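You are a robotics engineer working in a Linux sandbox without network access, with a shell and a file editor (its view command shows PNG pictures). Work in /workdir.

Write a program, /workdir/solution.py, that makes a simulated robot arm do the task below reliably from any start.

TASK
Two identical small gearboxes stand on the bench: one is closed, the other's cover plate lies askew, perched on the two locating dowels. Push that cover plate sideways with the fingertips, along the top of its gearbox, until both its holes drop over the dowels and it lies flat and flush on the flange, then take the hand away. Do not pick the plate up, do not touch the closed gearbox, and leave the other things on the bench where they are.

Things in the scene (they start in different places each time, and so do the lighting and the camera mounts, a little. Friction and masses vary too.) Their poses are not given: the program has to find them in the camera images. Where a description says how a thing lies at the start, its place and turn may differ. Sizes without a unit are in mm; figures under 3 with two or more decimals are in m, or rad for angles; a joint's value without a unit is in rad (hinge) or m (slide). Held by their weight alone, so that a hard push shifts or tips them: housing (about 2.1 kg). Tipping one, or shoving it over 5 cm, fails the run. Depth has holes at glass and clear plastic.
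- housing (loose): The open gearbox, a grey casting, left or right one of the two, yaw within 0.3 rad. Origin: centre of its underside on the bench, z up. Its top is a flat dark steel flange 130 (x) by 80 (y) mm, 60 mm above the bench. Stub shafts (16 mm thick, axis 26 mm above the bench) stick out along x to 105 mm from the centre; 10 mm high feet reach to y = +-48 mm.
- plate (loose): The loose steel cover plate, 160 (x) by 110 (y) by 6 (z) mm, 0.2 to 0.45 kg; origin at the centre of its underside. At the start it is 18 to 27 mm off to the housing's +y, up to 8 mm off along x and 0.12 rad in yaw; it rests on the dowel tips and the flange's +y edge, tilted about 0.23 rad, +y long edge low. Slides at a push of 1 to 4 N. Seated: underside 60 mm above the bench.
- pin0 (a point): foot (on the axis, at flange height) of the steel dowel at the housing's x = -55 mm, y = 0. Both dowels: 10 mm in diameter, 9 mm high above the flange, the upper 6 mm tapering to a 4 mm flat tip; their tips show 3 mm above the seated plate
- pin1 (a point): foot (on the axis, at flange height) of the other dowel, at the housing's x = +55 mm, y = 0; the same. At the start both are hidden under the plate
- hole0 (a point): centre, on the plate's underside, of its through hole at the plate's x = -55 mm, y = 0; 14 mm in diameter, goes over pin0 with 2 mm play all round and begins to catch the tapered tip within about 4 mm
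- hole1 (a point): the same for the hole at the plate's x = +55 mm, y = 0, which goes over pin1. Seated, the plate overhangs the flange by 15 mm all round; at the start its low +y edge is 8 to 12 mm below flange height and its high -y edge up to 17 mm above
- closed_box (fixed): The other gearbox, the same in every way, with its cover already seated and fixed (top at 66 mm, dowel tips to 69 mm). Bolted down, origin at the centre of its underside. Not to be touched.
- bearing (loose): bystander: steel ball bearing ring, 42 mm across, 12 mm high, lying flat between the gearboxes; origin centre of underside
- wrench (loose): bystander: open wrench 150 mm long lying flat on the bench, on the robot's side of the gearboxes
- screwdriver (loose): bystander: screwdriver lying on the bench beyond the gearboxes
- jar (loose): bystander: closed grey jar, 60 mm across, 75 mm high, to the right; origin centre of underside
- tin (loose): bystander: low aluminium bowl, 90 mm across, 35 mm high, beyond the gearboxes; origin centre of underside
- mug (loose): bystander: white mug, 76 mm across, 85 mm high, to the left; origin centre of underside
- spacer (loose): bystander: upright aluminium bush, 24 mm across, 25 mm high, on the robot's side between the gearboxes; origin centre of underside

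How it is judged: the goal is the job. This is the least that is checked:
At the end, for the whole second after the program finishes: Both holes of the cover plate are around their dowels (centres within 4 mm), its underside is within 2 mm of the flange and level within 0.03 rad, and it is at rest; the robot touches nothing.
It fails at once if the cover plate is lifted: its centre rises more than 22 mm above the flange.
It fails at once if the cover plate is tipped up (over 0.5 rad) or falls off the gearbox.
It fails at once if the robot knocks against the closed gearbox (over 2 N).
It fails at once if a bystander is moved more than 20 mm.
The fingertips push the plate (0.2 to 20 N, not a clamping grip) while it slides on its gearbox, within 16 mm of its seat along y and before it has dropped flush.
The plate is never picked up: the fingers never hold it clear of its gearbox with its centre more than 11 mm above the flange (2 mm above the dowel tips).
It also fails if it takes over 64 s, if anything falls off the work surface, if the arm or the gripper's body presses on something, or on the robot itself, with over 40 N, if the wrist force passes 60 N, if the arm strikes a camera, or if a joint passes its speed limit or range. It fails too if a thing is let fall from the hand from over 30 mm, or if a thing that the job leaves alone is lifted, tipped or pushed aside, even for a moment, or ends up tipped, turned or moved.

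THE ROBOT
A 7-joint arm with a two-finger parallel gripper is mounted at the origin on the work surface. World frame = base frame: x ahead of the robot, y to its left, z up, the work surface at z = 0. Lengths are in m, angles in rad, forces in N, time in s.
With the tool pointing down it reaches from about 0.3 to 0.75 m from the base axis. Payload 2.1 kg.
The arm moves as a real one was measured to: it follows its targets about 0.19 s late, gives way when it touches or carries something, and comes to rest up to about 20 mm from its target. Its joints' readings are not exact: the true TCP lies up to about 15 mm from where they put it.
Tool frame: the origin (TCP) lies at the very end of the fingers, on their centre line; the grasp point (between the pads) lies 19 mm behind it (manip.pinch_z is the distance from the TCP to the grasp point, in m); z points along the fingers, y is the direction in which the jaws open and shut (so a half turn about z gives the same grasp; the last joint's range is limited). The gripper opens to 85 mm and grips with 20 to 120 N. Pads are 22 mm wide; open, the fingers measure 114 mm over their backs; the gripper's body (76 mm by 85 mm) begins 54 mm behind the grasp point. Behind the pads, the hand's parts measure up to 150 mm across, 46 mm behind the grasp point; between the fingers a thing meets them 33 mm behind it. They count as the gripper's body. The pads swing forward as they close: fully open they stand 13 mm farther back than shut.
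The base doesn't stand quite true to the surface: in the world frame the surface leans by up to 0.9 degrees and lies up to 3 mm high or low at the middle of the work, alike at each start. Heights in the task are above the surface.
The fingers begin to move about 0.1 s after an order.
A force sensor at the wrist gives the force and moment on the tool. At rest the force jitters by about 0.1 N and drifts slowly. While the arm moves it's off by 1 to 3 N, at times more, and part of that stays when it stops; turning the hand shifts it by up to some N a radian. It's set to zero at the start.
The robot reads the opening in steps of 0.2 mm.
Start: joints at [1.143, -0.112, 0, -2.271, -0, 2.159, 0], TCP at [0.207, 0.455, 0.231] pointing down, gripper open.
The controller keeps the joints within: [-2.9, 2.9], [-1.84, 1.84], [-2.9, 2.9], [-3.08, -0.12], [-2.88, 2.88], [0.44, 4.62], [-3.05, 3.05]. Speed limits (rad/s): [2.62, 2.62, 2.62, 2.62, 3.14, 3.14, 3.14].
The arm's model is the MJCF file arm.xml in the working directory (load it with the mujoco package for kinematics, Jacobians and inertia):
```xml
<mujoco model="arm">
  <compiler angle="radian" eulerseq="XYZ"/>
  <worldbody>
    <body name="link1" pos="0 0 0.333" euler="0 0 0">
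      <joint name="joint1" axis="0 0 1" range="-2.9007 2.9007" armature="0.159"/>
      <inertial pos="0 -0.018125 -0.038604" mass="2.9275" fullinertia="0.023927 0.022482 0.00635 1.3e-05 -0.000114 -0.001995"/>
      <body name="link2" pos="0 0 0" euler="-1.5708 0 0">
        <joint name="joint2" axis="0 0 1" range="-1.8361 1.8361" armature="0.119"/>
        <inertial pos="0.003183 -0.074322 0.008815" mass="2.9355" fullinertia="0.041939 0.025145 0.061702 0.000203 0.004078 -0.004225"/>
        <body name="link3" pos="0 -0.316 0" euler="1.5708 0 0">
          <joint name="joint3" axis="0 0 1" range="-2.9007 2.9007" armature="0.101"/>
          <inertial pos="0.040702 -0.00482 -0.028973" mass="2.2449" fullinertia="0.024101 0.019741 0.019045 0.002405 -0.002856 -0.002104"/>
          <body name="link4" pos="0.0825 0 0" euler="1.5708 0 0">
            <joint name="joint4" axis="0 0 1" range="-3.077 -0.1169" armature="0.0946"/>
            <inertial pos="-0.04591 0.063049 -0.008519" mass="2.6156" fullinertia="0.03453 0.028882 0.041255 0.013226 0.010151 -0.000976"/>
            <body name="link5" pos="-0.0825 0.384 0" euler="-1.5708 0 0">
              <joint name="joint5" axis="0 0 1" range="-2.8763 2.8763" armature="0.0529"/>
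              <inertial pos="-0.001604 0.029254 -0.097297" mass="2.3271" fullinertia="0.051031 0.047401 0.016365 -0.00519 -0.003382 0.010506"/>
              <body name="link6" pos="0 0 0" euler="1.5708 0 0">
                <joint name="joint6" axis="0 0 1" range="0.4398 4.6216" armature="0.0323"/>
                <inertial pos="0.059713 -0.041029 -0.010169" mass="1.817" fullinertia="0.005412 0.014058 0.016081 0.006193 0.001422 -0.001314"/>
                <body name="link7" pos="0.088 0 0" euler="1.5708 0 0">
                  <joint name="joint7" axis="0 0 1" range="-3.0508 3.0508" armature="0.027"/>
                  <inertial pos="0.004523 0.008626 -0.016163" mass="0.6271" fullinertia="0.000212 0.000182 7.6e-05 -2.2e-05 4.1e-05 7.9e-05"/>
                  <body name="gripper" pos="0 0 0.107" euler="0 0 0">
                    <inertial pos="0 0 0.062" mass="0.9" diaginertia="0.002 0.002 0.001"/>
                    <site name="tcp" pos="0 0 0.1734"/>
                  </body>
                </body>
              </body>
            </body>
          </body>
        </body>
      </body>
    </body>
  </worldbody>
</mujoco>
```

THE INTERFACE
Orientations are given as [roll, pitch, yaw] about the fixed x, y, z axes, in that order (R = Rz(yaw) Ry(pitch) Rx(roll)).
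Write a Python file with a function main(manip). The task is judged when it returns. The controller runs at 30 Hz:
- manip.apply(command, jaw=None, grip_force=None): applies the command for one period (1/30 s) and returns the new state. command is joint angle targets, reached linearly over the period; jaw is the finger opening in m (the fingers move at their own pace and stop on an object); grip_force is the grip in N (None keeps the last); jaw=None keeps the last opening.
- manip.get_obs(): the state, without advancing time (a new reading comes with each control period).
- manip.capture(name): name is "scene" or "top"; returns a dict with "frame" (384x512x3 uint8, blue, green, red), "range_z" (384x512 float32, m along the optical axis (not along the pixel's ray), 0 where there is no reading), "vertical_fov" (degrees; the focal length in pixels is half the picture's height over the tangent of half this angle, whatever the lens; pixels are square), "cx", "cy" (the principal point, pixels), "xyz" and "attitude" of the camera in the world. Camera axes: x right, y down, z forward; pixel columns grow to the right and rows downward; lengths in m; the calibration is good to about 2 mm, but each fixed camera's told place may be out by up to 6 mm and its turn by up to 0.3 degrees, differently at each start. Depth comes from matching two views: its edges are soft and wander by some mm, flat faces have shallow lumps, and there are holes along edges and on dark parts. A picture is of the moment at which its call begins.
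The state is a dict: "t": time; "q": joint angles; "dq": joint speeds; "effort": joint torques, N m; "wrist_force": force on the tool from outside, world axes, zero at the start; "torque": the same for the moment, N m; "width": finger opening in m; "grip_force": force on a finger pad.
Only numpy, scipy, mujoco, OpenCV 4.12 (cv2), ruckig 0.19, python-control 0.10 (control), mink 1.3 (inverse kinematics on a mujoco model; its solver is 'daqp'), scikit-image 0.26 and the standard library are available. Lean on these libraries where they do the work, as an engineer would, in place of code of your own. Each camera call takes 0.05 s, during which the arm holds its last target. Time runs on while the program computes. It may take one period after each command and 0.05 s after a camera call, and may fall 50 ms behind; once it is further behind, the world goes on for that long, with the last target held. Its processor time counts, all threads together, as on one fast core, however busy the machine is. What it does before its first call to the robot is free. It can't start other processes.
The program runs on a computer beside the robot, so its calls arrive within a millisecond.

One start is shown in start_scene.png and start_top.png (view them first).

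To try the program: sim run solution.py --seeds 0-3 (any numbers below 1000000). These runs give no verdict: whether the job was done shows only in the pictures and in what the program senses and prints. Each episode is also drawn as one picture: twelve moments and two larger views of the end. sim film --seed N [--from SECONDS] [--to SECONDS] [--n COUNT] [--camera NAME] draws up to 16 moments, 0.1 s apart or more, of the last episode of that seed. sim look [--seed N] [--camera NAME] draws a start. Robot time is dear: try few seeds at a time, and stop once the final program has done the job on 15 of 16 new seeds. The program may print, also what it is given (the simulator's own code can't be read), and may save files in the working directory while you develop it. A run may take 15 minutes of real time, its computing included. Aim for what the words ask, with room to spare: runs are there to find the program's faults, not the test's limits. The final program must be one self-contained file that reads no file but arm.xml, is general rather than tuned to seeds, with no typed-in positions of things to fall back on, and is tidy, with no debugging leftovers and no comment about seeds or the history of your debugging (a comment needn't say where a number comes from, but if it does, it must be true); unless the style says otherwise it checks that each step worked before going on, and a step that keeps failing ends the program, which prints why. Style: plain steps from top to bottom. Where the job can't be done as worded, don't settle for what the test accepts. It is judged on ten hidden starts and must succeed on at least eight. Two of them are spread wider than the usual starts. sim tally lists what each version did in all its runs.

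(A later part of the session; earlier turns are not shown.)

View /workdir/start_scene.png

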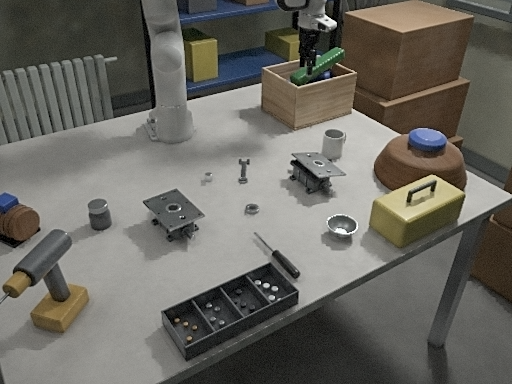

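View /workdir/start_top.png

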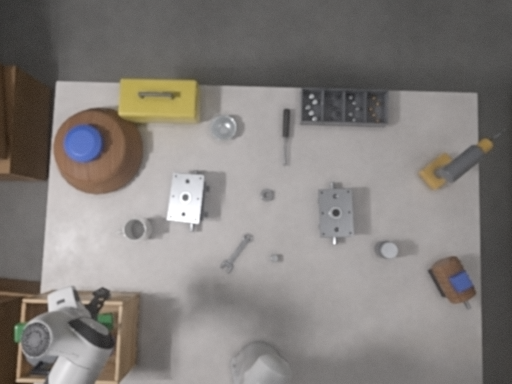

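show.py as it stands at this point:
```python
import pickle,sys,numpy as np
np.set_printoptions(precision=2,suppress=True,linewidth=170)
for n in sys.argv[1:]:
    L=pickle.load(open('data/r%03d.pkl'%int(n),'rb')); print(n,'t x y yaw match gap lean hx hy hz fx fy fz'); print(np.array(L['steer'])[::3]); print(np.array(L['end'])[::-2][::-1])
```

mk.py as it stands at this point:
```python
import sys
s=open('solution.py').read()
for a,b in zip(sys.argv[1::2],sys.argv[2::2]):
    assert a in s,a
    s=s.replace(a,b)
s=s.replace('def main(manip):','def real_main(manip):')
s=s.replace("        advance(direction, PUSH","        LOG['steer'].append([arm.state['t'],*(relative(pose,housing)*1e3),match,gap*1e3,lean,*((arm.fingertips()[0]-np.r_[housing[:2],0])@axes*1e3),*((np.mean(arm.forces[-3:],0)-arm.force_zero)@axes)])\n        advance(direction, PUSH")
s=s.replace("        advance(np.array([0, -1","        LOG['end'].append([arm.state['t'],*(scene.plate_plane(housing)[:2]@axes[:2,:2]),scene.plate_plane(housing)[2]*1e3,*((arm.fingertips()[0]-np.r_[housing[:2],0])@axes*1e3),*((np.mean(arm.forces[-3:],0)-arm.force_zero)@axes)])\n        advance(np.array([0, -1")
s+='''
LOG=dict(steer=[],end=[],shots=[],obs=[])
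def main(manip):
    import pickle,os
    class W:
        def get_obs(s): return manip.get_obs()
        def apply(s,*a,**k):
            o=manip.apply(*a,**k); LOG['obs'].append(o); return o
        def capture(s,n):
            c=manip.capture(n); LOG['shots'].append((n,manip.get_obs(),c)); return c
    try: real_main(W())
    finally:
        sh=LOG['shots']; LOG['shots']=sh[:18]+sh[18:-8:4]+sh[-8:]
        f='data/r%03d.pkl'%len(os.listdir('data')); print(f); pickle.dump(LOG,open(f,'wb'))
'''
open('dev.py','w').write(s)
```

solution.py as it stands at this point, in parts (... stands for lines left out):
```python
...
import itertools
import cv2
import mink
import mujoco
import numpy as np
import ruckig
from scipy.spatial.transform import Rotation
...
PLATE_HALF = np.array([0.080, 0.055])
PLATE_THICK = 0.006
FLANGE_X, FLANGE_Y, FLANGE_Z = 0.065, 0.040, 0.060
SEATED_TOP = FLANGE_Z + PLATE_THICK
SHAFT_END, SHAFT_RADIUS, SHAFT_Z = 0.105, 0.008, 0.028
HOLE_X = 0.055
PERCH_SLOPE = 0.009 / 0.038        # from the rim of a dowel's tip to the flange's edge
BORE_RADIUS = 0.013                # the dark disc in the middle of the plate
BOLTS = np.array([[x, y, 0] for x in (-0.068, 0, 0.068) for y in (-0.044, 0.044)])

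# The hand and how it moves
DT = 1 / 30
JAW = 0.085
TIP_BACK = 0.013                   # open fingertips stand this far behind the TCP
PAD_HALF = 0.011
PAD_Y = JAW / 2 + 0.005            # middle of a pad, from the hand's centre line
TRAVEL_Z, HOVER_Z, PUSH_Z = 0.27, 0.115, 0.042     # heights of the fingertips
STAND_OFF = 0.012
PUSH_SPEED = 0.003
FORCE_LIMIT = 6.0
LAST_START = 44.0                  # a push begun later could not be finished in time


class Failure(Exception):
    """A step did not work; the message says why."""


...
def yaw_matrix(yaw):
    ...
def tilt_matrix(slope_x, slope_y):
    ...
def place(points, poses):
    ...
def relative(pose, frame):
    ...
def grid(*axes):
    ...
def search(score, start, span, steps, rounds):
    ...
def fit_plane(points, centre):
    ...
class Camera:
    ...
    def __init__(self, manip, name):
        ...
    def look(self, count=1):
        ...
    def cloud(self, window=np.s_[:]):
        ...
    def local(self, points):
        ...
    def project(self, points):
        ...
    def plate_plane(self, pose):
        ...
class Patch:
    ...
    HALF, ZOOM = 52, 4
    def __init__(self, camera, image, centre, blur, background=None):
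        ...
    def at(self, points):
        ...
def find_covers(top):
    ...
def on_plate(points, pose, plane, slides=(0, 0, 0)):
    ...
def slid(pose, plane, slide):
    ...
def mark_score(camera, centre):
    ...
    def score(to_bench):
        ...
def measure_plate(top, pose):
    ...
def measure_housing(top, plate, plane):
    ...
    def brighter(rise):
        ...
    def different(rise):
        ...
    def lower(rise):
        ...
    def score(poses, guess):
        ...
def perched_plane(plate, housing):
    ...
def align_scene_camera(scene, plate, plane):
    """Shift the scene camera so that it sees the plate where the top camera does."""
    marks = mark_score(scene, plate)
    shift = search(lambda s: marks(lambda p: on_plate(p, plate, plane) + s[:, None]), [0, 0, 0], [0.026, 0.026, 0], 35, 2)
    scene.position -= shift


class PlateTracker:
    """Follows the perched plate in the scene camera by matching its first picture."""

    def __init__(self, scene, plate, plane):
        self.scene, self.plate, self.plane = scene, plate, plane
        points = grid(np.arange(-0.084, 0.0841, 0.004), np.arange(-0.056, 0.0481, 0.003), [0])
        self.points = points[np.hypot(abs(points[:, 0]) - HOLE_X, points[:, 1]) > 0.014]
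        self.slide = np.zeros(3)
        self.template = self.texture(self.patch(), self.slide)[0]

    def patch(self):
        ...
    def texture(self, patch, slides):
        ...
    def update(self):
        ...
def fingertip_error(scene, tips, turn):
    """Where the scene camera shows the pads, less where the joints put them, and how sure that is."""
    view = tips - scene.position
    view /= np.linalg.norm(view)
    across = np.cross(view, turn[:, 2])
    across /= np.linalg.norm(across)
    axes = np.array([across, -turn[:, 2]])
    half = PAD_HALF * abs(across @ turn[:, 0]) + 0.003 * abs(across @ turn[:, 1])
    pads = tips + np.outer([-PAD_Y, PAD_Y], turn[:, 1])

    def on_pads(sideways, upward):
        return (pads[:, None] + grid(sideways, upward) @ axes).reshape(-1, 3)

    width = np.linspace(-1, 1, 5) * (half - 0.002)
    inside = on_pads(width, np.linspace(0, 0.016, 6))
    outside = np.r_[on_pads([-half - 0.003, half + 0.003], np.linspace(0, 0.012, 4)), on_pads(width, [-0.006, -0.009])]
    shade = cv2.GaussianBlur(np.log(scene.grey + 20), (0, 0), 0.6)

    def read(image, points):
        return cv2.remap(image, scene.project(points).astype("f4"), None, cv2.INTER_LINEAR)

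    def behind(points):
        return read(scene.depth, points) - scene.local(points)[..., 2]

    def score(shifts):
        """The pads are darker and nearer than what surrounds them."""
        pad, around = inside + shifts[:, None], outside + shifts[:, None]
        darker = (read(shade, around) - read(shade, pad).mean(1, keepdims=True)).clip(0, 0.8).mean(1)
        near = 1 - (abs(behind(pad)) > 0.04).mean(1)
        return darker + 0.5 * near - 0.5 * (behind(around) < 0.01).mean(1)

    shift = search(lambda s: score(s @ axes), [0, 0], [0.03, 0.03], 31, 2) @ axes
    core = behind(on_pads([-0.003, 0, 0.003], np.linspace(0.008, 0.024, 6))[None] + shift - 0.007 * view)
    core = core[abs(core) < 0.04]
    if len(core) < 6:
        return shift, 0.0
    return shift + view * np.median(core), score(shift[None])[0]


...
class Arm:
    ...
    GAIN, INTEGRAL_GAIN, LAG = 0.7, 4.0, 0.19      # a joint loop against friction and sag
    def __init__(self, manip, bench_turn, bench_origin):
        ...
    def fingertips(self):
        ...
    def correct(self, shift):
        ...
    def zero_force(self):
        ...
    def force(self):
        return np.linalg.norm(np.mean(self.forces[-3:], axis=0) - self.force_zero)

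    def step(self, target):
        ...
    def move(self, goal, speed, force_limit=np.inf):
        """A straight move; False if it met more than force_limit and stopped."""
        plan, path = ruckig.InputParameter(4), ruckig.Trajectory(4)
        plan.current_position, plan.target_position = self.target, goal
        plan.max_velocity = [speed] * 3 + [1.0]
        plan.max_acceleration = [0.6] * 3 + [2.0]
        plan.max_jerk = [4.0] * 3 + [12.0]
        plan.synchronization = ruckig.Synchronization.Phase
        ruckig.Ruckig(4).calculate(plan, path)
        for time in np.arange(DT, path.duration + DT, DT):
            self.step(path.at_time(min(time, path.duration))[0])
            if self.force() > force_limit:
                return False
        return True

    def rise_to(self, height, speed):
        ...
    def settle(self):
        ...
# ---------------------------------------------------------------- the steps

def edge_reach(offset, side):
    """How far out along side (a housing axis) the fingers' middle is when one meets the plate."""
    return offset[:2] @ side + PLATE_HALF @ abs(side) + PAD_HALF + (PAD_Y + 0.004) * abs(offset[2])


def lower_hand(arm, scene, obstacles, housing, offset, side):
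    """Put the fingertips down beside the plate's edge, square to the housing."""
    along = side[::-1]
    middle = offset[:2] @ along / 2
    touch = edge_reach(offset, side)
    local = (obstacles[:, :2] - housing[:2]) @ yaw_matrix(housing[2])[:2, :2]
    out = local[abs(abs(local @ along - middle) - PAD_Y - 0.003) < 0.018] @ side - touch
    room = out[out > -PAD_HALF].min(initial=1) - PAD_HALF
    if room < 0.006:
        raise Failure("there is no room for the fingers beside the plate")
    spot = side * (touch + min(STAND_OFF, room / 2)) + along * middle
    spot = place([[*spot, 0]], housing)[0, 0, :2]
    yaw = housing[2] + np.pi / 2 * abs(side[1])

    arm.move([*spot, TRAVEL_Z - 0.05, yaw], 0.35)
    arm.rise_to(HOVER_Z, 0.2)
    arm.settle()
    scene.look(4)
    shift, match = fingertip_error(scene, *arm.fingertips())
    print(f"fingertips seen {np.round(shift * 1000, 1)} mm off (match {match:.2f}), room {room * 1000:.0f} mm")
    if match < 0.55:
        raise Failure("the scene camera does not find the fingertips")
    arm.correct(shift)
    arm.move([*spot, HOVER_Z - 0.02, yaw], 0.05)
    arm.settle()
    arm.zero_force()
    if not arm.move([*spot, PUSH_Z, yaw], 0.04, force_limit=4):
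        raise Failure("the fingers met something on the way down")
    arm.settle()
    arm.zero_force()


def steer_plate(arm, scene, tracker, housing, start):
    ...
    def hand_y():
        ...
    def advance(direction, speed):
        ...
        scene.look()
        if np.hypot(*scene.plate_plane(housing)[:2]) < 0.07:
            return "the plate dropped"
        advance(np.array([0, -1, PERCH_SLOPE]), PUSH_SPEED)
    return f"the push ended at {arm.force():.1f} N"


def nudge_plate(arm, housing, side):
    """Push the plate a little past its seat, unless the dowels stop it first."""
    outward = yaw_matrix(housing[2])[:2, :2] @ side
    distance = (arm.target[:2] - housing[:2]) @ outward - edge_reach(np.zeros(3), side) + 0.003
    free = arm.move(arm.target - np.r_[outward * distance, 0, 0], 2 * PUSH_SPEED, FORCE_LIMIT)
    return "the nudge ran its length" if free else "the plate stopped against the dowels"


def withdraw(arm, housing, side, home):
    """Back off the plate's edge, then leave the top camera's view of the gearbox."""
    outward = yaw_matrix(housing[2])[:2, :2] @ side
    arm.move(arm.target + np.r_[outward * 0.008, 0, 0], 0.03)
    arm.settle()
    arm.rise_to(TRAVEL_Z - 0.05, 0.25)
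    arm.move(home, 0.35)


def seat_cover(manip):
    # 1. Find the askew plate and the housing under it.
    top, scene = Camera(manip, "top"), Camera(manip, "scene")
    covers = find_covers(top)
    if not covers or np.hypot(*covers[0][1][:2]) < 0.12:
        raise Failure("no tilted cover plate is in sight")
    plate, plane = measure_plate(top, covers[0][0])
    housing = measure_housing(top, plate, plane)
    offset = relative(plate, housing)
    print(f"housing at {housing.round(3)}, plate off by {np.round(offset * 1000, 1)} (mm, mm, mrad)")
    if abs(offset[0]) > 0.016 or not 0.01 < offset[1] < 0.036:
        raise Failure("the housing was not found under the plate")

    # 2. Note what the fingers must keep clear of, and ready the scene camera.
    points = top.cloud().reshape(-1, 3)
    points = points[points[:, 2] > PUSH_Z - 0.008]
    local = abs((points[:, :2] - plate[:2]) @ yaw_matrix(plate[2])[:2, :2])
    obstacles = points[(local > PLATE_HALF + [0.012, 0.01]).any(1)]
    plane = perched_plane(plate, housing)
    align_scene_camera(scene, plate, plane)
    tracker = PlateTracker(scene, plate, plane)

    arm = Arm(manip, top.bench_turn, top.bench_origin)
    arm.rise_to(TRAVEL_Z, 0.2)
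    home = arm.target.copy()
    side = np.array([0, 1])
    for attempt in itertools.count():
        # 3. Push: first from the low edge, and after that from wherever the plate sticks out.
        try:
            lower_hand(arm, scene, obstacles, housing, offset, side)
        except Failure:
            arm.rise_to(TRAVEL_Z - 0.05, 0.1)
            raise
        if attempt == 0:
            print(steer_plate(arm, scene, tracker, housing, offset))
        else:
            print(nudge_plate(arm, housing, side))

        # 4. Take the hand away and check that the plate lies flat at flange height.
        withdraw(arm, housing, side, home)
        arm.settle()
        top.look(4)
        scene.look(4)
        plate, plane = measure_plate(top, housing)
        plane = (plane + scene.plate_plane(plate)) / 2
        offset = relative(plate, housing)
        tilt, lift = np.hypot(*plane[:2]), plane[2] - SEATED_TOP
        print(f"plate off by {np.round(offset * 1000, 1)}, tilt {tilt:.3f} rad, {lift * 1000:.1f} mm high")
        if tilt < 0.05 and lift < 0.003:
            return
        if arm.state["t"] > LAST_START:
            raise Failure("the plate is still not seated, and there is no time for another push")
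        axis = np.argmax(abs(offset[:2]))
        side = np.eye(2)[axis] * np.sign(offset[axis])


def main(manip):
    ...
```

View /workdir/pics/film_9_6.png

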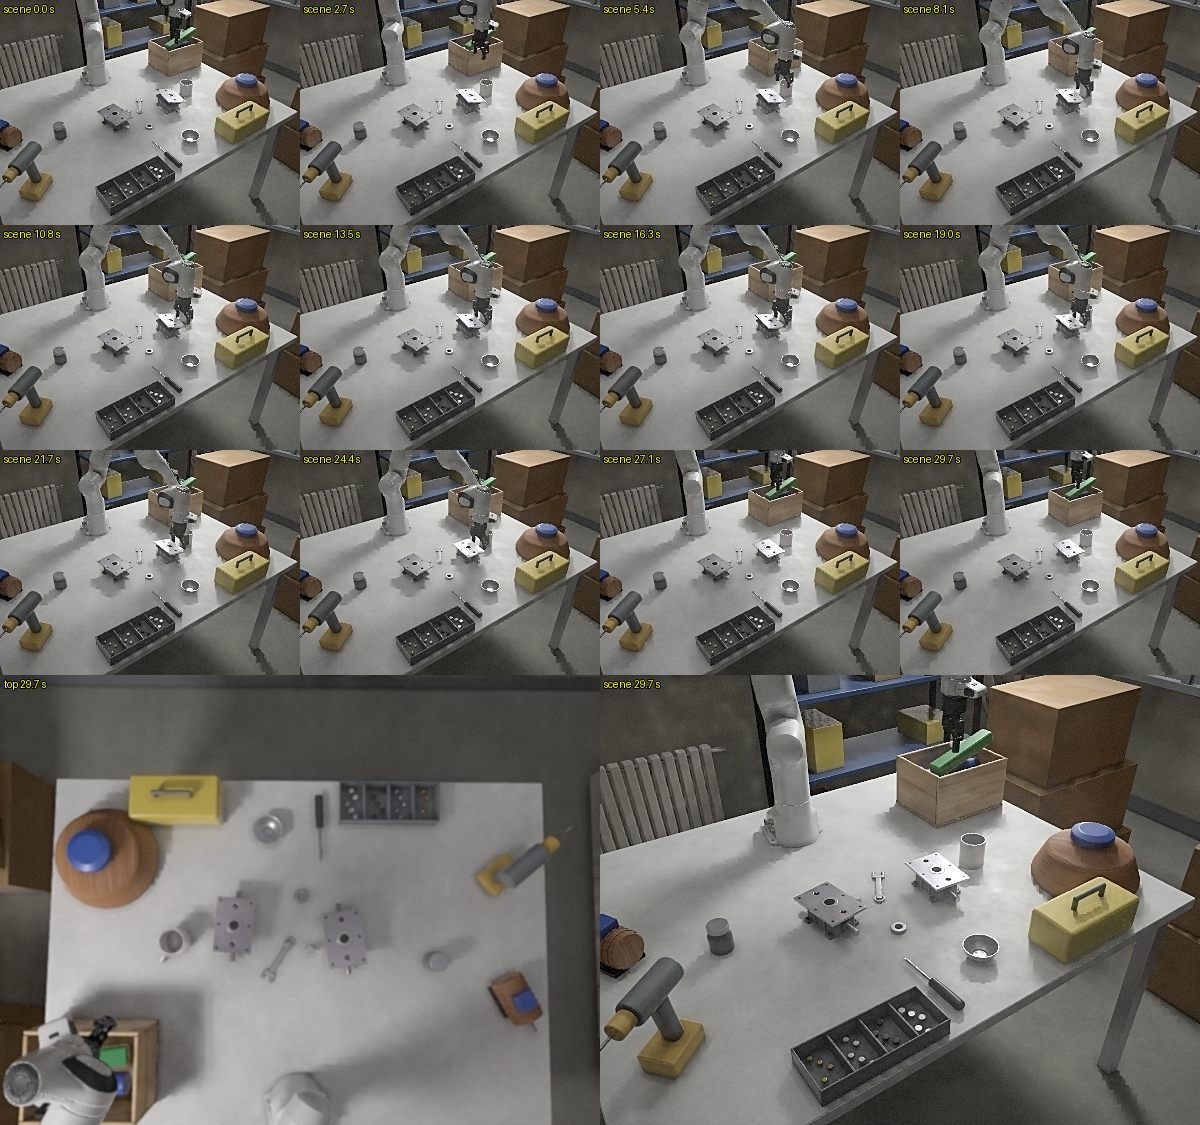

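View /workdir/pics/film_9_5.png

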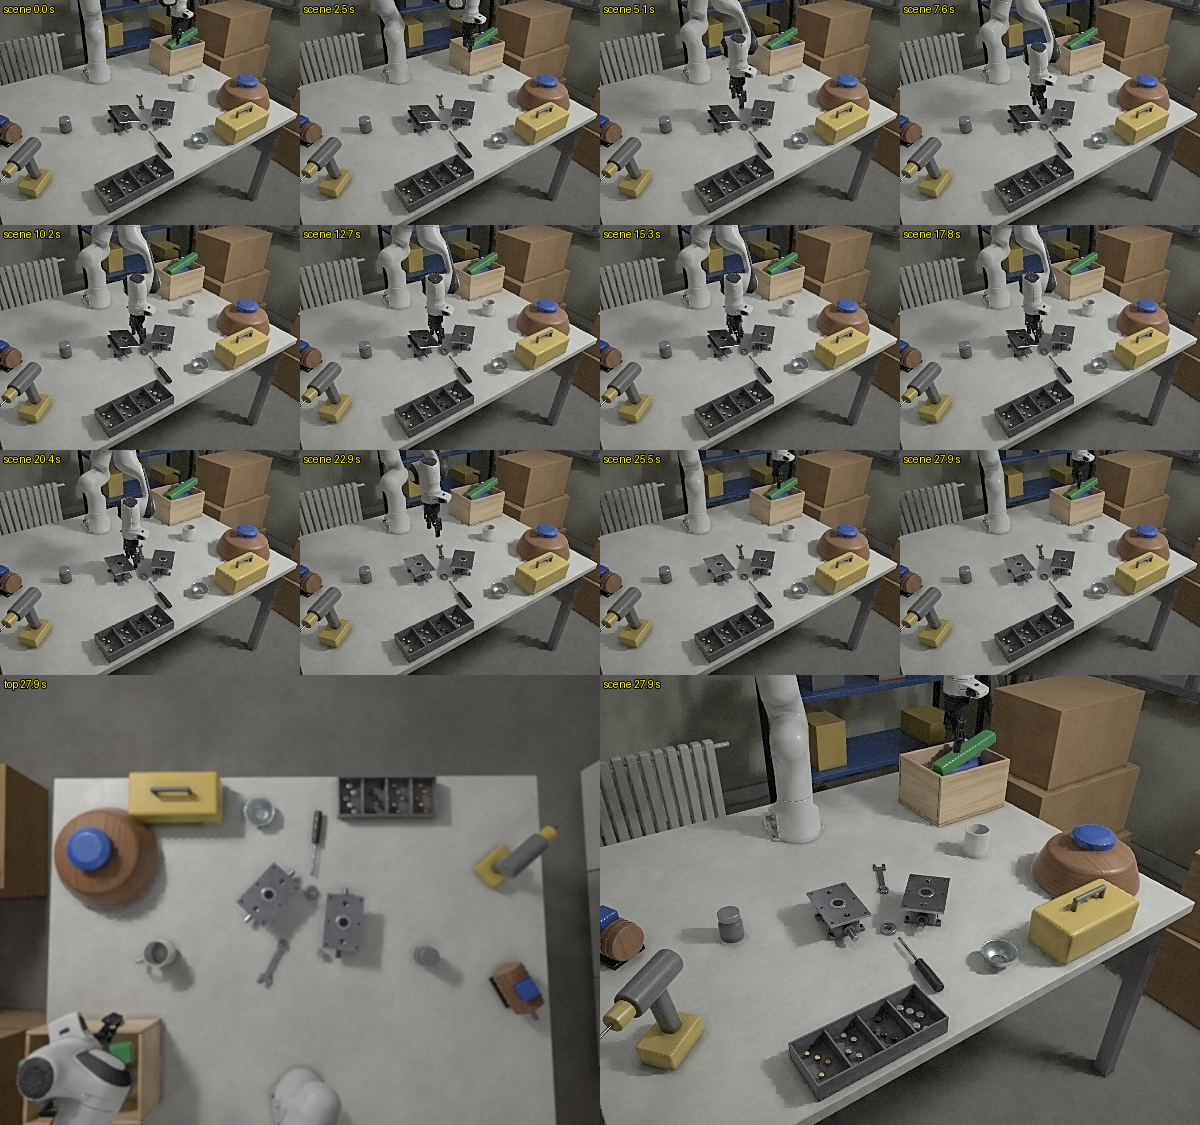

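```bash
cd /workdir; cat > l2.py <<'E'
exec(open('lsim.py').read().split("d=pickle")[0])
for n in(7,8):
    L=pickle.load(open('data/r%03d.pkl'%n,'rb')); print([round(float(np.arctan2(*fk(o['q'])[1][1::-1,0])-np.pi/2),3) for o in L['obs'] if 10<o['t']<20][::20])
Q=[pickle.load(open('data/r%03d.pkl'%n,'rb'))['obs'][300]['q'] for n in(7,8)]
vel=[(0,0,0)]*15+[(0,0,-.04)]*30+[(0,0,0)]*20+[(0,-.004,0)]*50+[(.0025,-.002,0.0005)]*70+[(0,-.003,.0007)]*30+[(-.0015,-.0025,.0005)]*40+[(0,-.003,.0007)]*40+[(0,0,0)]*20
for kp,ki,kn,sat,dith in((.7,4,0,1,0),(1,5,0,1,0),(.7,4,.03,.001,0),(.7,4,.06,.002,0),(.7,3,.06,.001,0),(.7,4,0,1,.006),(.7,4,0,1,.012),(.7,4,.03,.001,.006)):
  out=[]
  for q0 in Q:
    p0,R=fk(q0); yaw=np.arctan2(R[1,0],R[0,0])
    s=Sim(q0,.08); I=np.zeros(7); q=q0.copy(); qr=q0.copy(); qm=q0.copy(); p=p0.copy(); E=[];Y=[]
    for i,v in enumerate(vel):
        p=p+np.array(v)/30; qr=ik(qr,p,yaw); e=(qm-q).clip(-.02,.02); dq=s.d.qvel+np.random.randn(7)*.001
        I+=(ki*e+kn*(e/sat).clip(-1,1)*(abs(dq)<.003))/30
        c=qr+kp*e+I+dith*(1 if i%4<2 else -1)
        s.F[1]=3*(i>110); q=s.apply(c); qm+=(qr-qm)*(1-np.exp(-1/30/.19)); E.append(fk(q)[0]-fk(qm)[0]); Y.append((q-qm)[6])
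    E=np.array(E)*1e3; out+=['rms',np.sqrt((E[65:]**2).mean(0)),'max',abs(E[65:]).max(0)]
  print(kp,ki,kn,sat,dith,*out)
E
python3 l2.py
```

```text
[-0.137, -0.137, -0.138, -0.138, -0.138, -0.139, -0.137, -0.139, -0.138, -0.137]
[-0.068, -0.067, -0.068, -0.068, -0.068, -0.068, -0.068, -0.068, -0.068, -0.068, -0.066]
0.7 4 0 1 0 rms [1.07 0.65 0.65] max [2.62 1.97 1.64] rms [0.94 0.89 0.63] max [2.4  2.84 2.01]
1 5 0 1 0 rms [1.06 0.7  0.62] max [7.42 2.53 3.01] rms [0.96 0.77 0.88] max [6.12 4.99 3.56]
0.7 4 0.03 0.001 0 rms [1.8  3.09 1.55] max [4.66 9.03 3.06] rms [2.51 2.03 2.07] max [5.95 4.44 4.27]
0.7 4 0.06 0.002 0 rms [3.57 5.58 2.4 ] max [ 7.81 11.38  6.61] rms [3.69 7.   3.7 ] max [ 9.32 12.16  6.53]
0.7 3 0.06 0.001 0 rms [3.56 4.81 1.98] max [7.24 9.51 6.32] rms [4.68 5.13 3.47] max [10.04  9.78  6.4 ]
0.7 4 0 1 0.006 rms [1.   0.93 0.67] max [2.91 4.   1.69] rms [1.11 0.84 0.61] max [3.28 3.5  1.56]
0.7 4 0 1 0.012 rms [0.75 1.03 0.63] max [3.26 4.99 1.47] rms [0.92 0.98 0.63] max [3.59 4.73 1.6 ]
0.7 4 0.03 0.001 0.006 rms [1.41 2.15 1.08] max [4.85 5.03 2.77] rms [2.17 1.61 1.38] max [5.03 4.65 3.92]
```

```bash
cd /workdir; python3 - <<'E'
s=open('solution.py').read()
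def rep(a,b):
    global s
    assert a in s,a
    s=s.replace(a,b)
rep("STAND_OFF = 0.012","STAND_OFF = 0.010")
rep("PAD_HALF = 0.011\n","PAD_HALF = 0.011\nLINK_HALF, LINK_ABOVE = 0.020, 0.028   # the wider links, which begin this far above the tips\n")
a=s.index('def lower_hand'); b=s.index('def nudge_plate')
s=s[:a]+'''def choose_spot(obstacles, housing, offset, side):
    """Where the fingers can go down beside the plate's edge, clear of it and of its neighbours."""
    along = abs(side[::-1])
    touch = edge_reach(offset, side)
    local = (obstacles[:, :2] - housing[:2]) @ yaw_matrix(housing[2])[:2, :2]
    tall = obstacles[:, 2] > PUSH_Z + LINK_ABOVE
    out = local @ side - touch

    def room(middle):
        aside = abs(local @ along - middle)
        in_way = (out > -PAD_HALF) & np.where(tall, aside < 0.08, abs(aside - PAD_Y) < 0.018)
        return (out - np.where(tall, LINK_HALF, PAD_HALF))[in_way].min(initial=2 * STAND_OFF)

    shifts = np.array([0, -0.1, 0.1, -0.2, 0.2]) * (PLATE_HALF @ along)
    shift = max(shifts, key=lambda s: room(offset[:2] @ along / 2 + s) - 0.3 * abs(s))
    middle = offset[:2] @ along / 2 + shift
    if room(middle) < 0.004:
        raise Failure("there is no room for the fingers beside the plate")
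    spot = side * (touch + room(middle) / 2) + along * middle
    return place([[*spot, 0]], housing)[0, 0, :2]


def lower_hand(arm, scene, spot, yaw):
    """Check the fingertips' place in the scene camera, then put them down on the spot."""
    arm.move([*spot, TRAVEL_Z, yaw], 0.4)
    arm.move_to_height(HOVER_Z, 0.25)
    arm.settle()
    scene.look(4)
    shift, match = fingertip_error(scene, *arm.fingertips())
    print(f"fingertips seen {np.round(shift * 1000, 1)} mm off (match {match:.2f})")
    if match < 0.5:
        raise Failure("the scene camera does not find the fingertips")
    arm.correct(shift)
    arm.move([*spot, HOVER_Z - 0.01, yaw], 0.05)
    arm.settle()
    arm.zero_force()
    if not arm.move([*spot, PUSH_Z, yaw], 0.04, force_limit=4):
        raise Failure("the fingers met something on the way down")
    arm.settle()
    arm.zero_force()


def steer_plate(arm, scene, tracker, housing, start):
    """Push up the slope, steering x and yaw to zero before the holes reach the dowels."""
    axes = yaw_matrix(housing[2])
    offset, square = start.copy(), arm.target[3]
    deadline = arm.state["t"] + 22

    def hand_y():
        return (arm.fingertips()[0][:2] - housing[:2]) @ axes[:2, 1]

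    def advance(direction, speed, turn=0.0):
        """Three commands, which with a picture take 0.15 s."""
        for _ in range(3):
            arm.step(arm.target + np.r_[axes @ direction * speed, turn] * 0.05)

    def may_push():
        return arm.force() < FORCE_LIMIT and arm.state["t"] < deadline

    # Far from the dowels the plate slides in one plane, and the camera follows it.
    while offset[1] > CATCH and may_push():
        pose, match = tracker.update()
        if match < 0.4:
            return "the camera lost the plate"
        offset += 0.6 * (relative(pose, housing) - offset)
        gap = hand_y() - edge_reach(offset, LOW_SIDE)
        if gap < -0.012:
            return "the fingers passed the plate's edge without moving it"
        lean, turn = 0.0, 0.0
        touching = start[1] - offset[1] > 0.0007 or arm.force() > 1.2
        if touching:
            # The edge sticks to the pads while the plate squares up, so the edge is what is steered.
            edge_x = offset[0] - PLATE_HALF[1] * offset[2]
            lean = np.clip(-edge_x / max(0.5 * (offset[1] - CATCH), 0.004), -1.3, 1.3)
            turn = (square - np.clip(1.5 * offset[2], -0.04, 0.04) - arm.target[3]) / 1.5
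        direction = np.array([lean, -1, PERCH_SLOPE * touching]) / np.hypot(lean, 1)
        advance(direction, PUSH_SPEED * (2 if gap > 0.006 and not touching else 1), turn)

    # Then straight on until it drops, but not past its seat.
    end = hand_y() - offset[1] - 0.001
    while hand_y() > end and may_push():
        scene.look()
        if np.hypot(*scene.plate_plane(housing)[:2]) < 0.07:
            return "the plate dropped"
        advance(np.array([0, -1, PERCH_SLOPE]), PUSH_SPEED)
    return f"the push ended at {arm.force():.1f} N"


'''+s[b:]
rep("BORE_RADIUS =","LOW_SIDE = np.array([0, 1])\nCATCH = 0.007                      # y offset below which the holes begin to reach the tips\nBORE_RADIUS =")
rep("side = np.array([0, 1])\n","side = LOW_SIDE\n")
s=s.replace("rise_to","move_to_height").replace("TRAVEL_Z - 0.05","TRAVEL_Z")
rep("""        try:
            lower_hand(arm, scene, obstacles, housing, offset, side)""","""        spot = choose_spot(obstacles, housing, offset, side)
        try:
            lower_hand(arm, scene, spot, housing[2] + np.pi / 2 * abs(side[1]))""")
rep("edge_reach(np.zeros(3), side) + 0.003","edge_reach(np.zeros(3), side)\n    distance += abs(side) @ [0.005, 0.002]")
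rep("""        axis = np.argmax(abs(offset[:2]))
        side = np.eye(2)[axis] * np.sign(offset[axis])""","""        axis = int(abs(offset[1]) > max(abs(offset[0]), 0.003))
        side = np.eye(2)[axis] * np.copysign(1, offset[axis])""")
rep("[speed] * 3 + [1.0]","[speed] * 3 + [1.2]"); rep("[0.6] * 3 + [2.0]","[0.8] * 3 + [2.5]"); rep("[4.0] * 3 + [12.0]","[5.0] * 3 + [15.0]")
rep("arm.move(home, 0.35)","arm.move(home, 0.4)")
rep("tilt < 0.05 and","tilt < 0.055 and")
open('solution.py','w').write(s)
m=open('mk.py').read()
m=m.replace("s=s.replace('def main","s=s.replace('    spot = side * (touch','    print(\"room\",round(room(middle)*1e3,1),\"shift\",shift)\\n    spot = side * (touch')\ns=s.replace('def main")
open('mk.py','w').write(m)
E
python3 mk.py; sim run dev.py --seeds 0-3; ls data; python3 show.py 9 12
```

```text
seed 0: ran (28.57 s, 0.31 s of it while the program computed)
  peaks (forces smoothed over 0.04 s; joint_speed as a share of its limit): {'wrist_N': 5.01, 'joint_speed': 0.42}
  printed:
    housing at [ 0.532  0.09  -0.279], plate off by [ 8.2 26.7 66.6] (mm, mm, mrad)
    room 20.0 shift 0.0
    fingertips seen [ 0.   1.6 -4.4] mm off (match 1.20)
    the plate dropped
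    plate off by [ 0.7 -0.2 11.1], tilt 0.026 rad, -1.4 mm high
    The cover plate is seated.
    data/r011.pkl
seed 1: ran (42.42 s, 0.32 s of it while the program computed)
  peaks (forces smoothed over 0.04 s; joint_speed as a share of its limit): {'wrist_N': 7.79, 'joint_speed': 0.49}
  printed:
    housing at [ 0.488 -0.104  0.265], plate off by [ -6.6  25.5 -38.6] (mm, mm, mrad)
    room 20.0 shift 0.0
    fingertips seen [ -9.   12.4 -11.6] mm off (match 1.27)
    the push ended at 6.2 N
    plate off by [-0.3 11.2 29.4], tilt 0.203 rad, 6.2 mm high
    room 20.0 shift 0.0
    fingertips seen [-4.2 -1.2 -4.2] mm off (match 1.23)
    the plate stopped against the dowels
    plate off by [ 0.9  0.5 -7.9], tilt 0.015 rad, 0.0 mm high
    The cover plate is seated.
    data/r012.pkl
seed 2: ran (26.12 s, 0.38 s of it while the program computed)
  peaks (forces smoothed over 0.04 s; joint_speed as a share of its limit): {'wrist_N': 3.23, 'joint_speed': 0.4}
  printed:
    housing at [ 0.602  0.076 -0.245], plate off by [  1.6  26.3 -14.7] (mm, mm, mrad)
    room 20.0 shift 0.0
    fingertips seen [ 2.6  5.5 -1.9] mm off (match 1.30)
    the plate dropped
    plate off by [-0.5  2.6  7.1], tilt 0.010 rad, 0.3 mm high
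    The cover plate is seated.
    data/r009.pkl
seed 3: ran (26.06 s, 0.36 s of it while the program computed)
  peaks (forces smoothed over 0.04 s; joint_speed as a share of its limit): {'wrist_N': 5.18, 'joint_speed': 0.44}
  printed:
    housing at [ 0.515 -0.206  0.054], plate off by [ -5.8  24.9 -20.5] (mm, mm, mrad)
    room 20.0 shift 0.0
    fingertips seen [-2.7 -0.8 -3.5] mm off (match 1.23)
    the plate dropped
    plate off by [ -1.3   0.8 -16.5], tilt 0.010 rad, 0.7 mm high
    The cover plate is seated.
    data/r010.pkl
seed 0 drawn, picture: /workdir/pics/film_13_0.png
seed 1 drawn, picture: /workdir/pics/film_13_1.png
seed 2 drawn, picture: /workdir/pics/film_13_2.png
seed 3 drawn, picture: /workdir/pics/film_13_3.png
4 run
g0.pkl
g1.pkl
g2.pkl
g3.pkl
g4.pkl
g5.pkl
g6.pkl
r007.pkl
r008.pkl
r009.pkl
r010.pkl
r011.pkl
r012.pkl
9 t x y yaw match gap lean hx hy hz fx fy fz
[[  9.32   2.04  25.42 -24.7    0.84  10.06   0.     0.28 102.9   42.7   -0.03   0.14   0.02]
 [  9.78   2.04  25.42 -24.7    0.82  10.06  -0.36   0.47 102.76  42.67  -0.07   0.     0.13]
 [ 10.22   2.04  25.42 -24.7    0.83   9.    -0.36   1.06 101.73  42.68  -0.21   0.08  -0.05]
 [ 10.68   2.04  25.42 -24.7    0.82   6.81  -0.37   1.18  99.5   41.53  -0.01   0.19   0.  ]
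 [ 11.12   2.1   25.18 -24.7    0.81   6.24  -0.38   0.88  98.79  40.72  -0.16   0.11   0.21]
 [ 11.57   2.16  24.95 -24.7    0.8    5.71  -0.39   0.47  98.07  41.02  -0.07   1.3   -0.42]
 [ 12.03   2.16  23.94  -9.7    0.77   5.45  -0.33  -1.51  96.2   42.6   -0.08   1.21  -0.48]
 [ 12.47   2.04  23.41   2.8    0.75   5.29  -0.25  -2.39  94.9   43.04  -0.2    1.24  -0.88]
 [ 12.93   1.86  22.11  15.3    0.75   4.16  -0.14  -3.2   93.3   43.53  -0.96   1.59  -0.84]
 [ 13.38   2.04  21.41  35.3    0.76   2.15  -0.04  -3.21  91.35  44.12  -1.33   1.88  -1.06]
 [ 13.82   2.29  20.46  22.8    0.75   2.13  -0.12  -1.92  90.22  44.77  -0.43   2.08  -1.26]
 [ 14.28   2.16  18.93  27.8    0.78   1.75  -0.12  -1.15  88.35  45.32   0.06   2.47  -1.13]
 [ 14.72   1.74  16.57  15.3    0.72   2.68  -0.2   -1.5   86.69  45.68   0.98   2.43  -0.75]
 [ 15.18   1.01  15.39  15.3    0.75   2.93  -0.05  -2.34  85.46  45.91   0.8    2.37  -0.89]
 [ 15.62   0.28  14.21  17.8    0.75   3.13   0.13  -3.02  84.45  46.06   0.71   2.32  -0.53]
 [ 16.07  -0.26  13.32  22.8    0.76   2.78   0.34  -3.38  83.48  46.36   0.42   2.59  -0.56]
 [ 16.52  -0.26  12.32   5.3    0.7    3.16   0.24  -3.43  82.3   46.52   0.     2.78  -0.87]
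 [ 16.98  -0.08  10.61   2.8    0.71   3.17   0.15  -3.09  80.69  46.77  -0.29   2.38  -0.43]
 [ 17.43   0.71   8.54   0.3    0.69   4.15  -0.11  -2.62  79.19  47.31  -0.7    2.03  -0.45]
 [ 17.88   1.31   7.19  12.8    0.68   4.    -0.17  -2.71  78.12  47.7   -0.95   2.32  -0.17]]
[[18.18 -0.01 -0.14 73.86 -2.75 77.39 48.94 -1.05  2.51  0.35]
 [18.48 -0.01 -0.16 74.71 -2.54 76.76 48.94 -1.05  3.29  0.98]]
12 t x y yaw match gap lean hx hy hz fx fy fz
[[  9.98  -6.76  25.06 -33.57   0.93   9.46   0.    -2.31 102.54  41.53  -0.06   0.03  -0.09]
 [ 10.43  -6.69  25.29 -36.07   0.92   8.54   0.    -3.13 101.6   41.76   0.21   0.01   0.03]
 [ 10.88  -6.51  24.99 -36.07   0.91   6.62   0.    -3.66  99.56  41.93   0.25   0.05  -0.14]
 [ 11.33  -6.76  25.06 -33.57   0.9    4.17   0.    -4.47  97.06  41.92   0.15   0.08  -0.31]
 [ 11.78  -6.51  24.99 -36.07   0.9    3.99   0.    -4.53  96.93  41.83   0.45   0.43  -0.13]
 [ 12.23  -6.76  25.06 -33.57   0.9    3.75   0.54  -4.34  96.58  41.86  -0.47   2.09  -0.06]
 [ 12.68  -5.13  24.38 -21.07   0.9    2.7    0.48  -4.1   94.58  42.28  -1.7    3.11   1.2 ]
 [ 13.13  -2.45  21.9   -8.57   0.87   3.36   0.33  -2.31  92.33  43.55  -1.5    2.09   0.09]
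 [ 13.58  -1.07  21.29  -1.07   0.88   3.98   0.18  -1.63  91.4   43.59  -1.55   2.28   0.47]
 [ 14.03  -0.9   20.99  -1.07   0.85   3.47   0.14  -1.42  90.54  43.57  -1.7    3.12   0.68]
 [ 14.48  -0.17  20.8    3.93   0.85   2.3    0.09  -1.11  89.24  43.64  -2.3    3.7    1.22]
 [ 14.93   0.73  20.31  21.43   0.85   0.33   0.08  -0.79  87.58  43.8   -2.07   3.91   1.65]
 [ 15.38   1.72  18.28  23.93   0.84   0.02  -0.01   0.06  86.17  44.42  -1.06   4.06   1.39]
 [ 15.83   2.4   16.09   8.93   0.85   1.19  -0.37   0.75  84.16  44.89   0.     4.18   0.82]
 [ 16.28   2.12  14.14   6.43   0.84   1.12  -0.42   0.45  82.05  45.39   0.78   3.58   0.82]
 [ 16.73   0.94  12.69  16.43   0.87   1.17  -0.12  -0.07  80.98  45.59   1.33   3.74   1.23]
 [ 17.18   0.67  11.75   8.93   0.85   1.66  -0.05  -0.59  80.14  45.73   1.82   4.06   1.54]
 [ 17.63   0.13  11.64   6.43   0.82   1.46   0.05  -0.99  79.43  45.8    2.04   4.79   2.5 ]]
[]
```

```bash
cd /workdir; python3 - <<'E'
s=open('solution.py').read()
def rep(a,b):
    global s
    assert a in s,a
    s=s.replace(a,b)
rep("FORCE_LIMIT = 6.0","YIELD = 0.001                      # m/s of rise per newton with which the plate's edge lifts the pads\nFORCE_LIMIT = 7.5")
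rep("shift - 0.007 * view","shift - 0.003 * view")
rep("return np.linalg.norm(np.mean(self.forces[-3:], axis=0) - self.force_zero)","return np.mean(self.forces[-3:], axis=0) - self.force_zero\n\n    def load(self):\n        return np.linalg.norm(self.force())")
rep("if self.force() > force_limit","if self.load() > force_limit")
s=s.replace("arm.force()","arm.load()")
rep('''        for _ in range(3):
            arm.step(arm.target + np.r_[axes @ direction * speed, turn] * 0.05)
''','''        for _ in range(3):
            give = np.clip(YIELD * arm.force()[2], -0.001, 0.002) * (arm.load() > 1)
            arm.step(arm.target + np.r_[axes @ direction * speed + [0, 0, give], turn] * 0.05)
''')
rep("    tracker = PlateTracker(scene, plate, plane)\n","")
rep("print(steer_plate(arm, scene, tracker, housing","print(steer_plate(arm, scene, PlateTracker(scene, plate, plane), housing")
rep("        self.template =","        scene.look(4)\n        self.template =")
rep("by matching its first picture","by matching the picture taken before the push")
rep('"the plate stopped against the dowels"','"the nudge met its force limit"')
open('solution.py','w').write(s)
E
python3 mk.py; sim run dev.py --seeds 1-2; python3 show.py 13 14
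python3 mk.py ", -1.3, 1.3)" ", -1.3, 1.3)*0-.1*np.sign(-edge_x)"; sim run dev.py --seeds 3;  sim run dev.py --seeds 5
```

```text
seed 1: ran (27.1 s, 0.3 s of it while the program computed)
  peaks (forces smoothed over 0.04 s; joint_speed as a share of its limit): {'wrist_N': 4.19, 'joint_speed': 0.49}
  printed:
    housing at [ 0.488 -0.104  0.265], plate off by [ -6.6  25.5 -38.6] (mm, mm, mrad)
    room 20.0 shift 0.0
    fingertips seen [-6.1 10.6 -9.4] mm off (match 1.27)
    the plate dropped
    plate off by [ 1.2  0.  32.2], tilt 0.013 rad, -0.5 mm high
    The cover plate is seated.
    data/r014.pkl
seed 2: ran (25.63 s, 0.25 s of it while the program computed)
  peaks (forces smoothed over 0.04 s; joint_speed as a share of its limit): {'wrist_N': 4.26, 'joint_speed': 0.4}
  printed:
    housing at [ 0.602  0.076 -0.245], plate off by [  1.6  26.3 -14.7] (mm, mm, mrad)
    room 20.0 shift 0.0
    fingertips seen [5.2 2.6 0.5] mm off (match 1.28)
    the plate dropped
    plate off by [0.6 1.3 6.7], tilt 0.013 rad, 0.5 mm high
    The cover plate is seated.
    data/r013.pkl
seed 1 drawn, picture: /workdir/pics/film_15_1.png
seed 2 drawn, picture: /workdir/pics/film_15_2.png
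2 run
13 t x y yaw match gap lean hx hy hz fx fy fz
[[  9.14   1.56  26.3  -14.7    0.99   9.88   0.    -0.01 102.94  42.88  -0.12   0.07  -0.05]
 [  9.79   1.56  26.3  -14.7    0.99   9.25   0.     0.4  102.31  42.38  -0.06  -0.13  -0.03]
 [ 10.24   1.62  26.07  -9.7    0.98   7.25   0.     1.73  99.97  42.11  -0.04   0.07  -0.16]
 [ 10.69   1.62  26.07 -12.2    0.96   5.02   0.     2.64  97.7   41.71   0.23   0.37  -0.05]
 [ 11.14   1.44  25.77  -7.2    0.95   3.28   0.     2.19  95.45  40.1   -0.07   0.33   0.09]
 [ 11.59   1.44  25.77  -7.2    0.95   2.92  -0.19   2.2   95.12  40.12  -0.43   1.65   0.17]
 [ 12.04   2.1   24.18  10.3    0.87   1.35  -0.17   0.8   92.39  40.89  -0.38   1.88  -0.45]
 [ 12.49   1.92  22.88  35.3    0.86  -0.32  -0.03  -0.01  90.44  41.34  -0.56   1.81  -1.03]
 [ 12.94   2.41  22.    42.8    0.84  -1.36  -0.01   0.37  89.07  41.68  -0.82   2.31  -1.05]
 [ 13.39   2.83  20.34  40.3    0.8   -1.27  -0.07   1.27  87.47  42.09   0.02   2.42  -1.11]
 [ 13.84   2.65  19.05  32.8    0.8   -0.91  -0.15   1.59  86.14  42.29   0.8    2.65  -0.94]
 [ 14.29   2.16  17.93  25.3    0.82  -0.46  -0.15   1.26  84.97  42.48   1.28   2.57  -0.74]
 [ 14.74   1.44  16.75  20.3    0.83  -0.06  -0.08   0.75  83.95  42.63   1.48   3.23  -0.27]
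 [ 15.19   1.01  15.39   7.8    0.82   0.65  -0.11   0.2   82.93  42.79   1.16   3.52   0.18]
 [ 15.64   0.77  14.33  10.3    0.83   0.58  -0.04  -0.31  81.83  43.     1.13   3.87   0.68]
 [ 16.09   0.28  13.21  10.3    0.8    0.64   0.06  -0.77  80.59  43.3    1.01   4.03   0.79]
 [ 16.54  -0.14  11.85  10.3    0.78   0.49   0.18  -1.32  79.23  43.61   0.79   3.99   0.54]
 [ 16.99   0.04  10.14  17.8    0.82   0.61   0.22  -1.6   77.9   43.96  -0.28   4.14   0.55]
 [ 17.44   1.31   6.18  20.3    0.81   1.02   0.01  -0.8   75.09  44.89  -1.29   3.85   0.83]]
[[17.89 -0.01 -0.17 74.16 -0.51 74.46 45.13 -1.28  3.43  1.03]]
14 t x y yaw match gap lean hx hy hz fx fy fz
[[  9.35  -6.63  25.53 -38.57   0.99   9.05   0.    -2.22 102.56  41.69  -0.09   0.09  -0.08]
 [ 10.    -6.63  25.53 -38.57   0.98   7.45   0.    -2.73 100.96  41.66  -0.01   0.04  -0.22]
 [ 10.45  -6.87  25.59 -36.07   0.98   5.68   0.    -3.35  99.12  41.58   0.22   0.04   0.04]
 [ 10.9   -6.93  25.35 -36.07   0.97   3.93   0.    -3.99  97.13  41.58   0.09  -0.17  -0.14]
 [ 11.35  -6.69  25.29 -36.07   0.97   2.79   0.    -4.38  95.95  41.56   0.21  -0.1   -0.04]
 [ 11.8   -6.69  25.29 -36.07   0.97   1.69   0.    -3.42  94.89  42.18   0.01  -0.15  -0.17]
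 [ 12.25  -6.93  25.35 -36.07   0.98   1.12   0.    -3.35  94.38  42.21  -0.04   0.78  -0.01]
 [ 12.7   -6.87  25.59 -33.57   0.97   0.7    0.54  -3.34  93.97  42.19  -0.69   2.33   0.69]
 [ 13.15  -5.62  24.5   -8.57   0.92   0.79   0.58  -3.66  92.32  42.6   -1.6    2.82   0.78]
 [ 13.6   -3.77  22.76   1.43   0.9    1.21   0.52  -2.32  90.36  43.72  -1.35   1.81  -0.28]
 [ 14.05  -3.11  22.33   3.93   0.89   1.13   0.44  -1.44  89.7   43.93  -1.35   2.25   0.06]
 [ 14.5   -2.21  21.84   8.93   0.88   0.16   0.39  -1.09  88.49  43.96  -2.08   3.21   0.63]
 [ 14.95  -1.38  21.12  11.43   0.89  -0.68   0.3   -0.52  87.24  44.1   -2.29   3.29   1.36]
 [ 15.4    0.95  19.24  23.93   0.86  -2.34   0.1    1.    84.55  45.04  -1.18   2.54   0.22]
 [ 15.85   1.57  16.81  18.93   0.88  -2.05  -0.05   1.75  82.6   45.61  -0.14   2.41  -0.84]
 [ 16.3    1.3   15.87  16.43   0.89  -1.57  -0.09   1.76  81.42  45.91   0.51   2.25  -0.68]
 [ 16.75   0.6   14.29  11.43   0.88  -0.67  -0.01   1.32  80.5   46.13   0.98   2.21  -0.2 ]
 [ 17.2   -0.01  13.95   8.93   0.88  -0.66   0.09   0.88  79.87  46.26   1.03   2.22  -0.05]
 [ 17.65  -0.69  13.37   6.43   0.88  -1.03   0.24   0.54  78.98  46.42   0.99   3.08   0.36]
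 [ 18.1   -1.08  11.96  11.43   0.89  -0.83   0.36   0.39  77.88  46.68   0.6    3.61   0.77]
 [ 18.55  -1.3   10.26   8.93   0.88  -0.95   0.44   0.25  76.23  47.1   -0.2    3.66   0.95]
 [ 19.    -0.79   8.36  13.93   0.88  -1.05   0.4    0.4   74.52  47.56  -0.81   3.4    0.93]]
[[19.45 -0.03 -0.23 75.27  1.35 71.71 48.47 -0.68  2.4   0.83]
 [19.75 -0.   -0.18 74.86  1.48 71.32 48.68 -0.98  2.39  0.59]]
seed 3: ran (30.46 s, 0.26 s of it while the program computed)
  peaks (forces smoothed over 0.04 s; joint_speed as a share of its limit): {'wrist_N': 8.53, 'joint_speed': 0.44}
  printed:
    housing at [ 0.515 -0.206  0.054], plate off by [ -5.8  24.9 -20.5] (mm, mm, mrad)
    room 20.0 shift 0.0
    fingertips seen [ 0.7 -3.1  0.4] mm off (match 1.25)
    the push ended at 7.8 N
    plate off by [-1.4  1.2 25.8], tilt 0.021 rad, 0.5 mm high
    The cover plate is seated.
    data/r015.pkl
seed 3 drawn, picture: /workdir/pics/film_16_3.png
1 run
seed 5: stopped at 45.14 s: the program stopped with an error, or used up its computing time (45.14 s, 0.17 s of it while the program computed)
  peaks (forces smoothed over 0.04 s; joint_speed as a share of its limit): {'wrist_N': 3.75, 'joint_speed': 0.4}
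  printed:
    Traceback (most recent call last):
      File "/workdir/dev.py", line 635, in main
        f='data/r%03d.pkl'%len(os.listdir('data')); print(f); pickle.dump(LOG,open(f,'wb'))
                                                              ~~~~~~~~~~~^^^^^^^^^^^^^^^^^^
    OSError: [Errno 27] File too large
    housing at [ 0.494 -0.126 -0.138], plate off by [  7.7  25.5 -18. ] (mm, mm, mrad)
    room 20.0 shift 0.0
    fingertips seen [-5.2  2.8 -2.1] mm off (match 1.07)
    the push ended at 2.2 N
    plate off by [ 9.9 -5.2 17.3], tilt 0.240 rad, 8.1 mm high
    room 20.0 shift 0.0
    fingertips seen [-0.  -0.4 -3.2] mm off (match 1.26)
    the nudge ran its length
    plate off by [-2.  -4.6 56. ], tilt 0.104 rad, 5.9 mm high
    Stopped: the plate is still not seated, and there is no time for another push.
    data/r016.pkl
seed 5 drawn, picture: /workdir/pics/film_17_5.png
1 run
```

```bash
cd /workdir; python3 - <<'E'
s=open('solution.py').read()
def rep(a,b):
    global s
    assert a in s,a
    s=s.replace(a,b)
rep('''    # Then straight on until it drops, but not past its seat.
    end = hand_y() - offset[1] - 0.001
''','''    # Then straight on until it drops, stopping before it could tip over the dowels.
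    end = hand_y() - offset[1] + 0.002
''')
rep('''        withdraw(arm, housing, side, home)
        arm.settle()
''','''        withdraw(arm, housing, side, home)
''')
rep("LAST_START = 44.0","LAST_START = 46.0")
open('solution.py','w').write(s)
m=open('mk.py').read().replace("sh[:18]+sh[18:-8:4]+sh[-8:]","sh[:18]+sh[18:-8:20]+sh[-8:]"); open('mk.py','w').write(m)
E
python3 mk.py ", -1.3, 1.3)" ", -1.3, 1.3)*0-.1*np.sign(-edge_x)"; sim run dev.py --seeds 5; sim run dev.py --seeds 1
```

```text
seed 5: ran (43.39 s, 0.29 s of it while the program computed)
  peaks (forces smoothed over 0.04 s; joint_speed as a share of its limit): {'wrist_N': 2.88, 'joint_speed': 0.41}
  printed:
    housing at [ 0.494 -0.126 -0.138], plate off by [  7.7  25.5 -18. ] (mm, mm, mrad)
    room 20.0 shift 0.0
    fingertips seen [-6.4  3.4 -6.2] mm off (match 1.15)
    the push ended at 2.2 N
    plate off by [ 9.8 -2.1 14.4], tilt 0.230 rad, 8.8 mm high
    room 20.0 shift 0.0
    fingertips seen [-0.3  0.6  1. ] mm off (match 1.27)
    the nudge ran its length
    plate off by [-2.6 -0.  28.6], tilt 0.022 rad, 0.4 mm high
    The cover plate is seated.
    data/r017.pkl
seed 5 drawn, picture: /workdir/pics/film_18_5.png
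1 run
seed 1: ran (43.97 s, 0.25 s of it while the program computed)
  peaks (forces smoothed over 0.04 s; joint_speed as a share of its limit): {'wrist_N': 5.04, 'joint_speed': 0.59}
  printed:
    housing at [ 0.488 -0.104  0.265], plate off by [ -6.6  25.5 -38.6] (mm, mm, mrad)
    room 20.0 shift 0.0
    fingertips seen [ -7.   11.1 -12.1] mm off (match 1.27)
    the push ended at 2.5 N
    plate off by [-6.5 -2.  47.9], tilt 0.208 rad, 8.6 mm high
    room 20.0 shift 0.0
    fingertips seen [ 0.7 -1.4  2.6] mm off (match 1.27)
    the nudge ran its length
    plate off by [ 3.1 -0.4  1.3], tilt 0.018 rad, -0.3 mm high
    The cover plate is seated.
    data/r018.pkl
seed 1 drawn, picture: /workdir/pics/film_19_1.png
1 run
```

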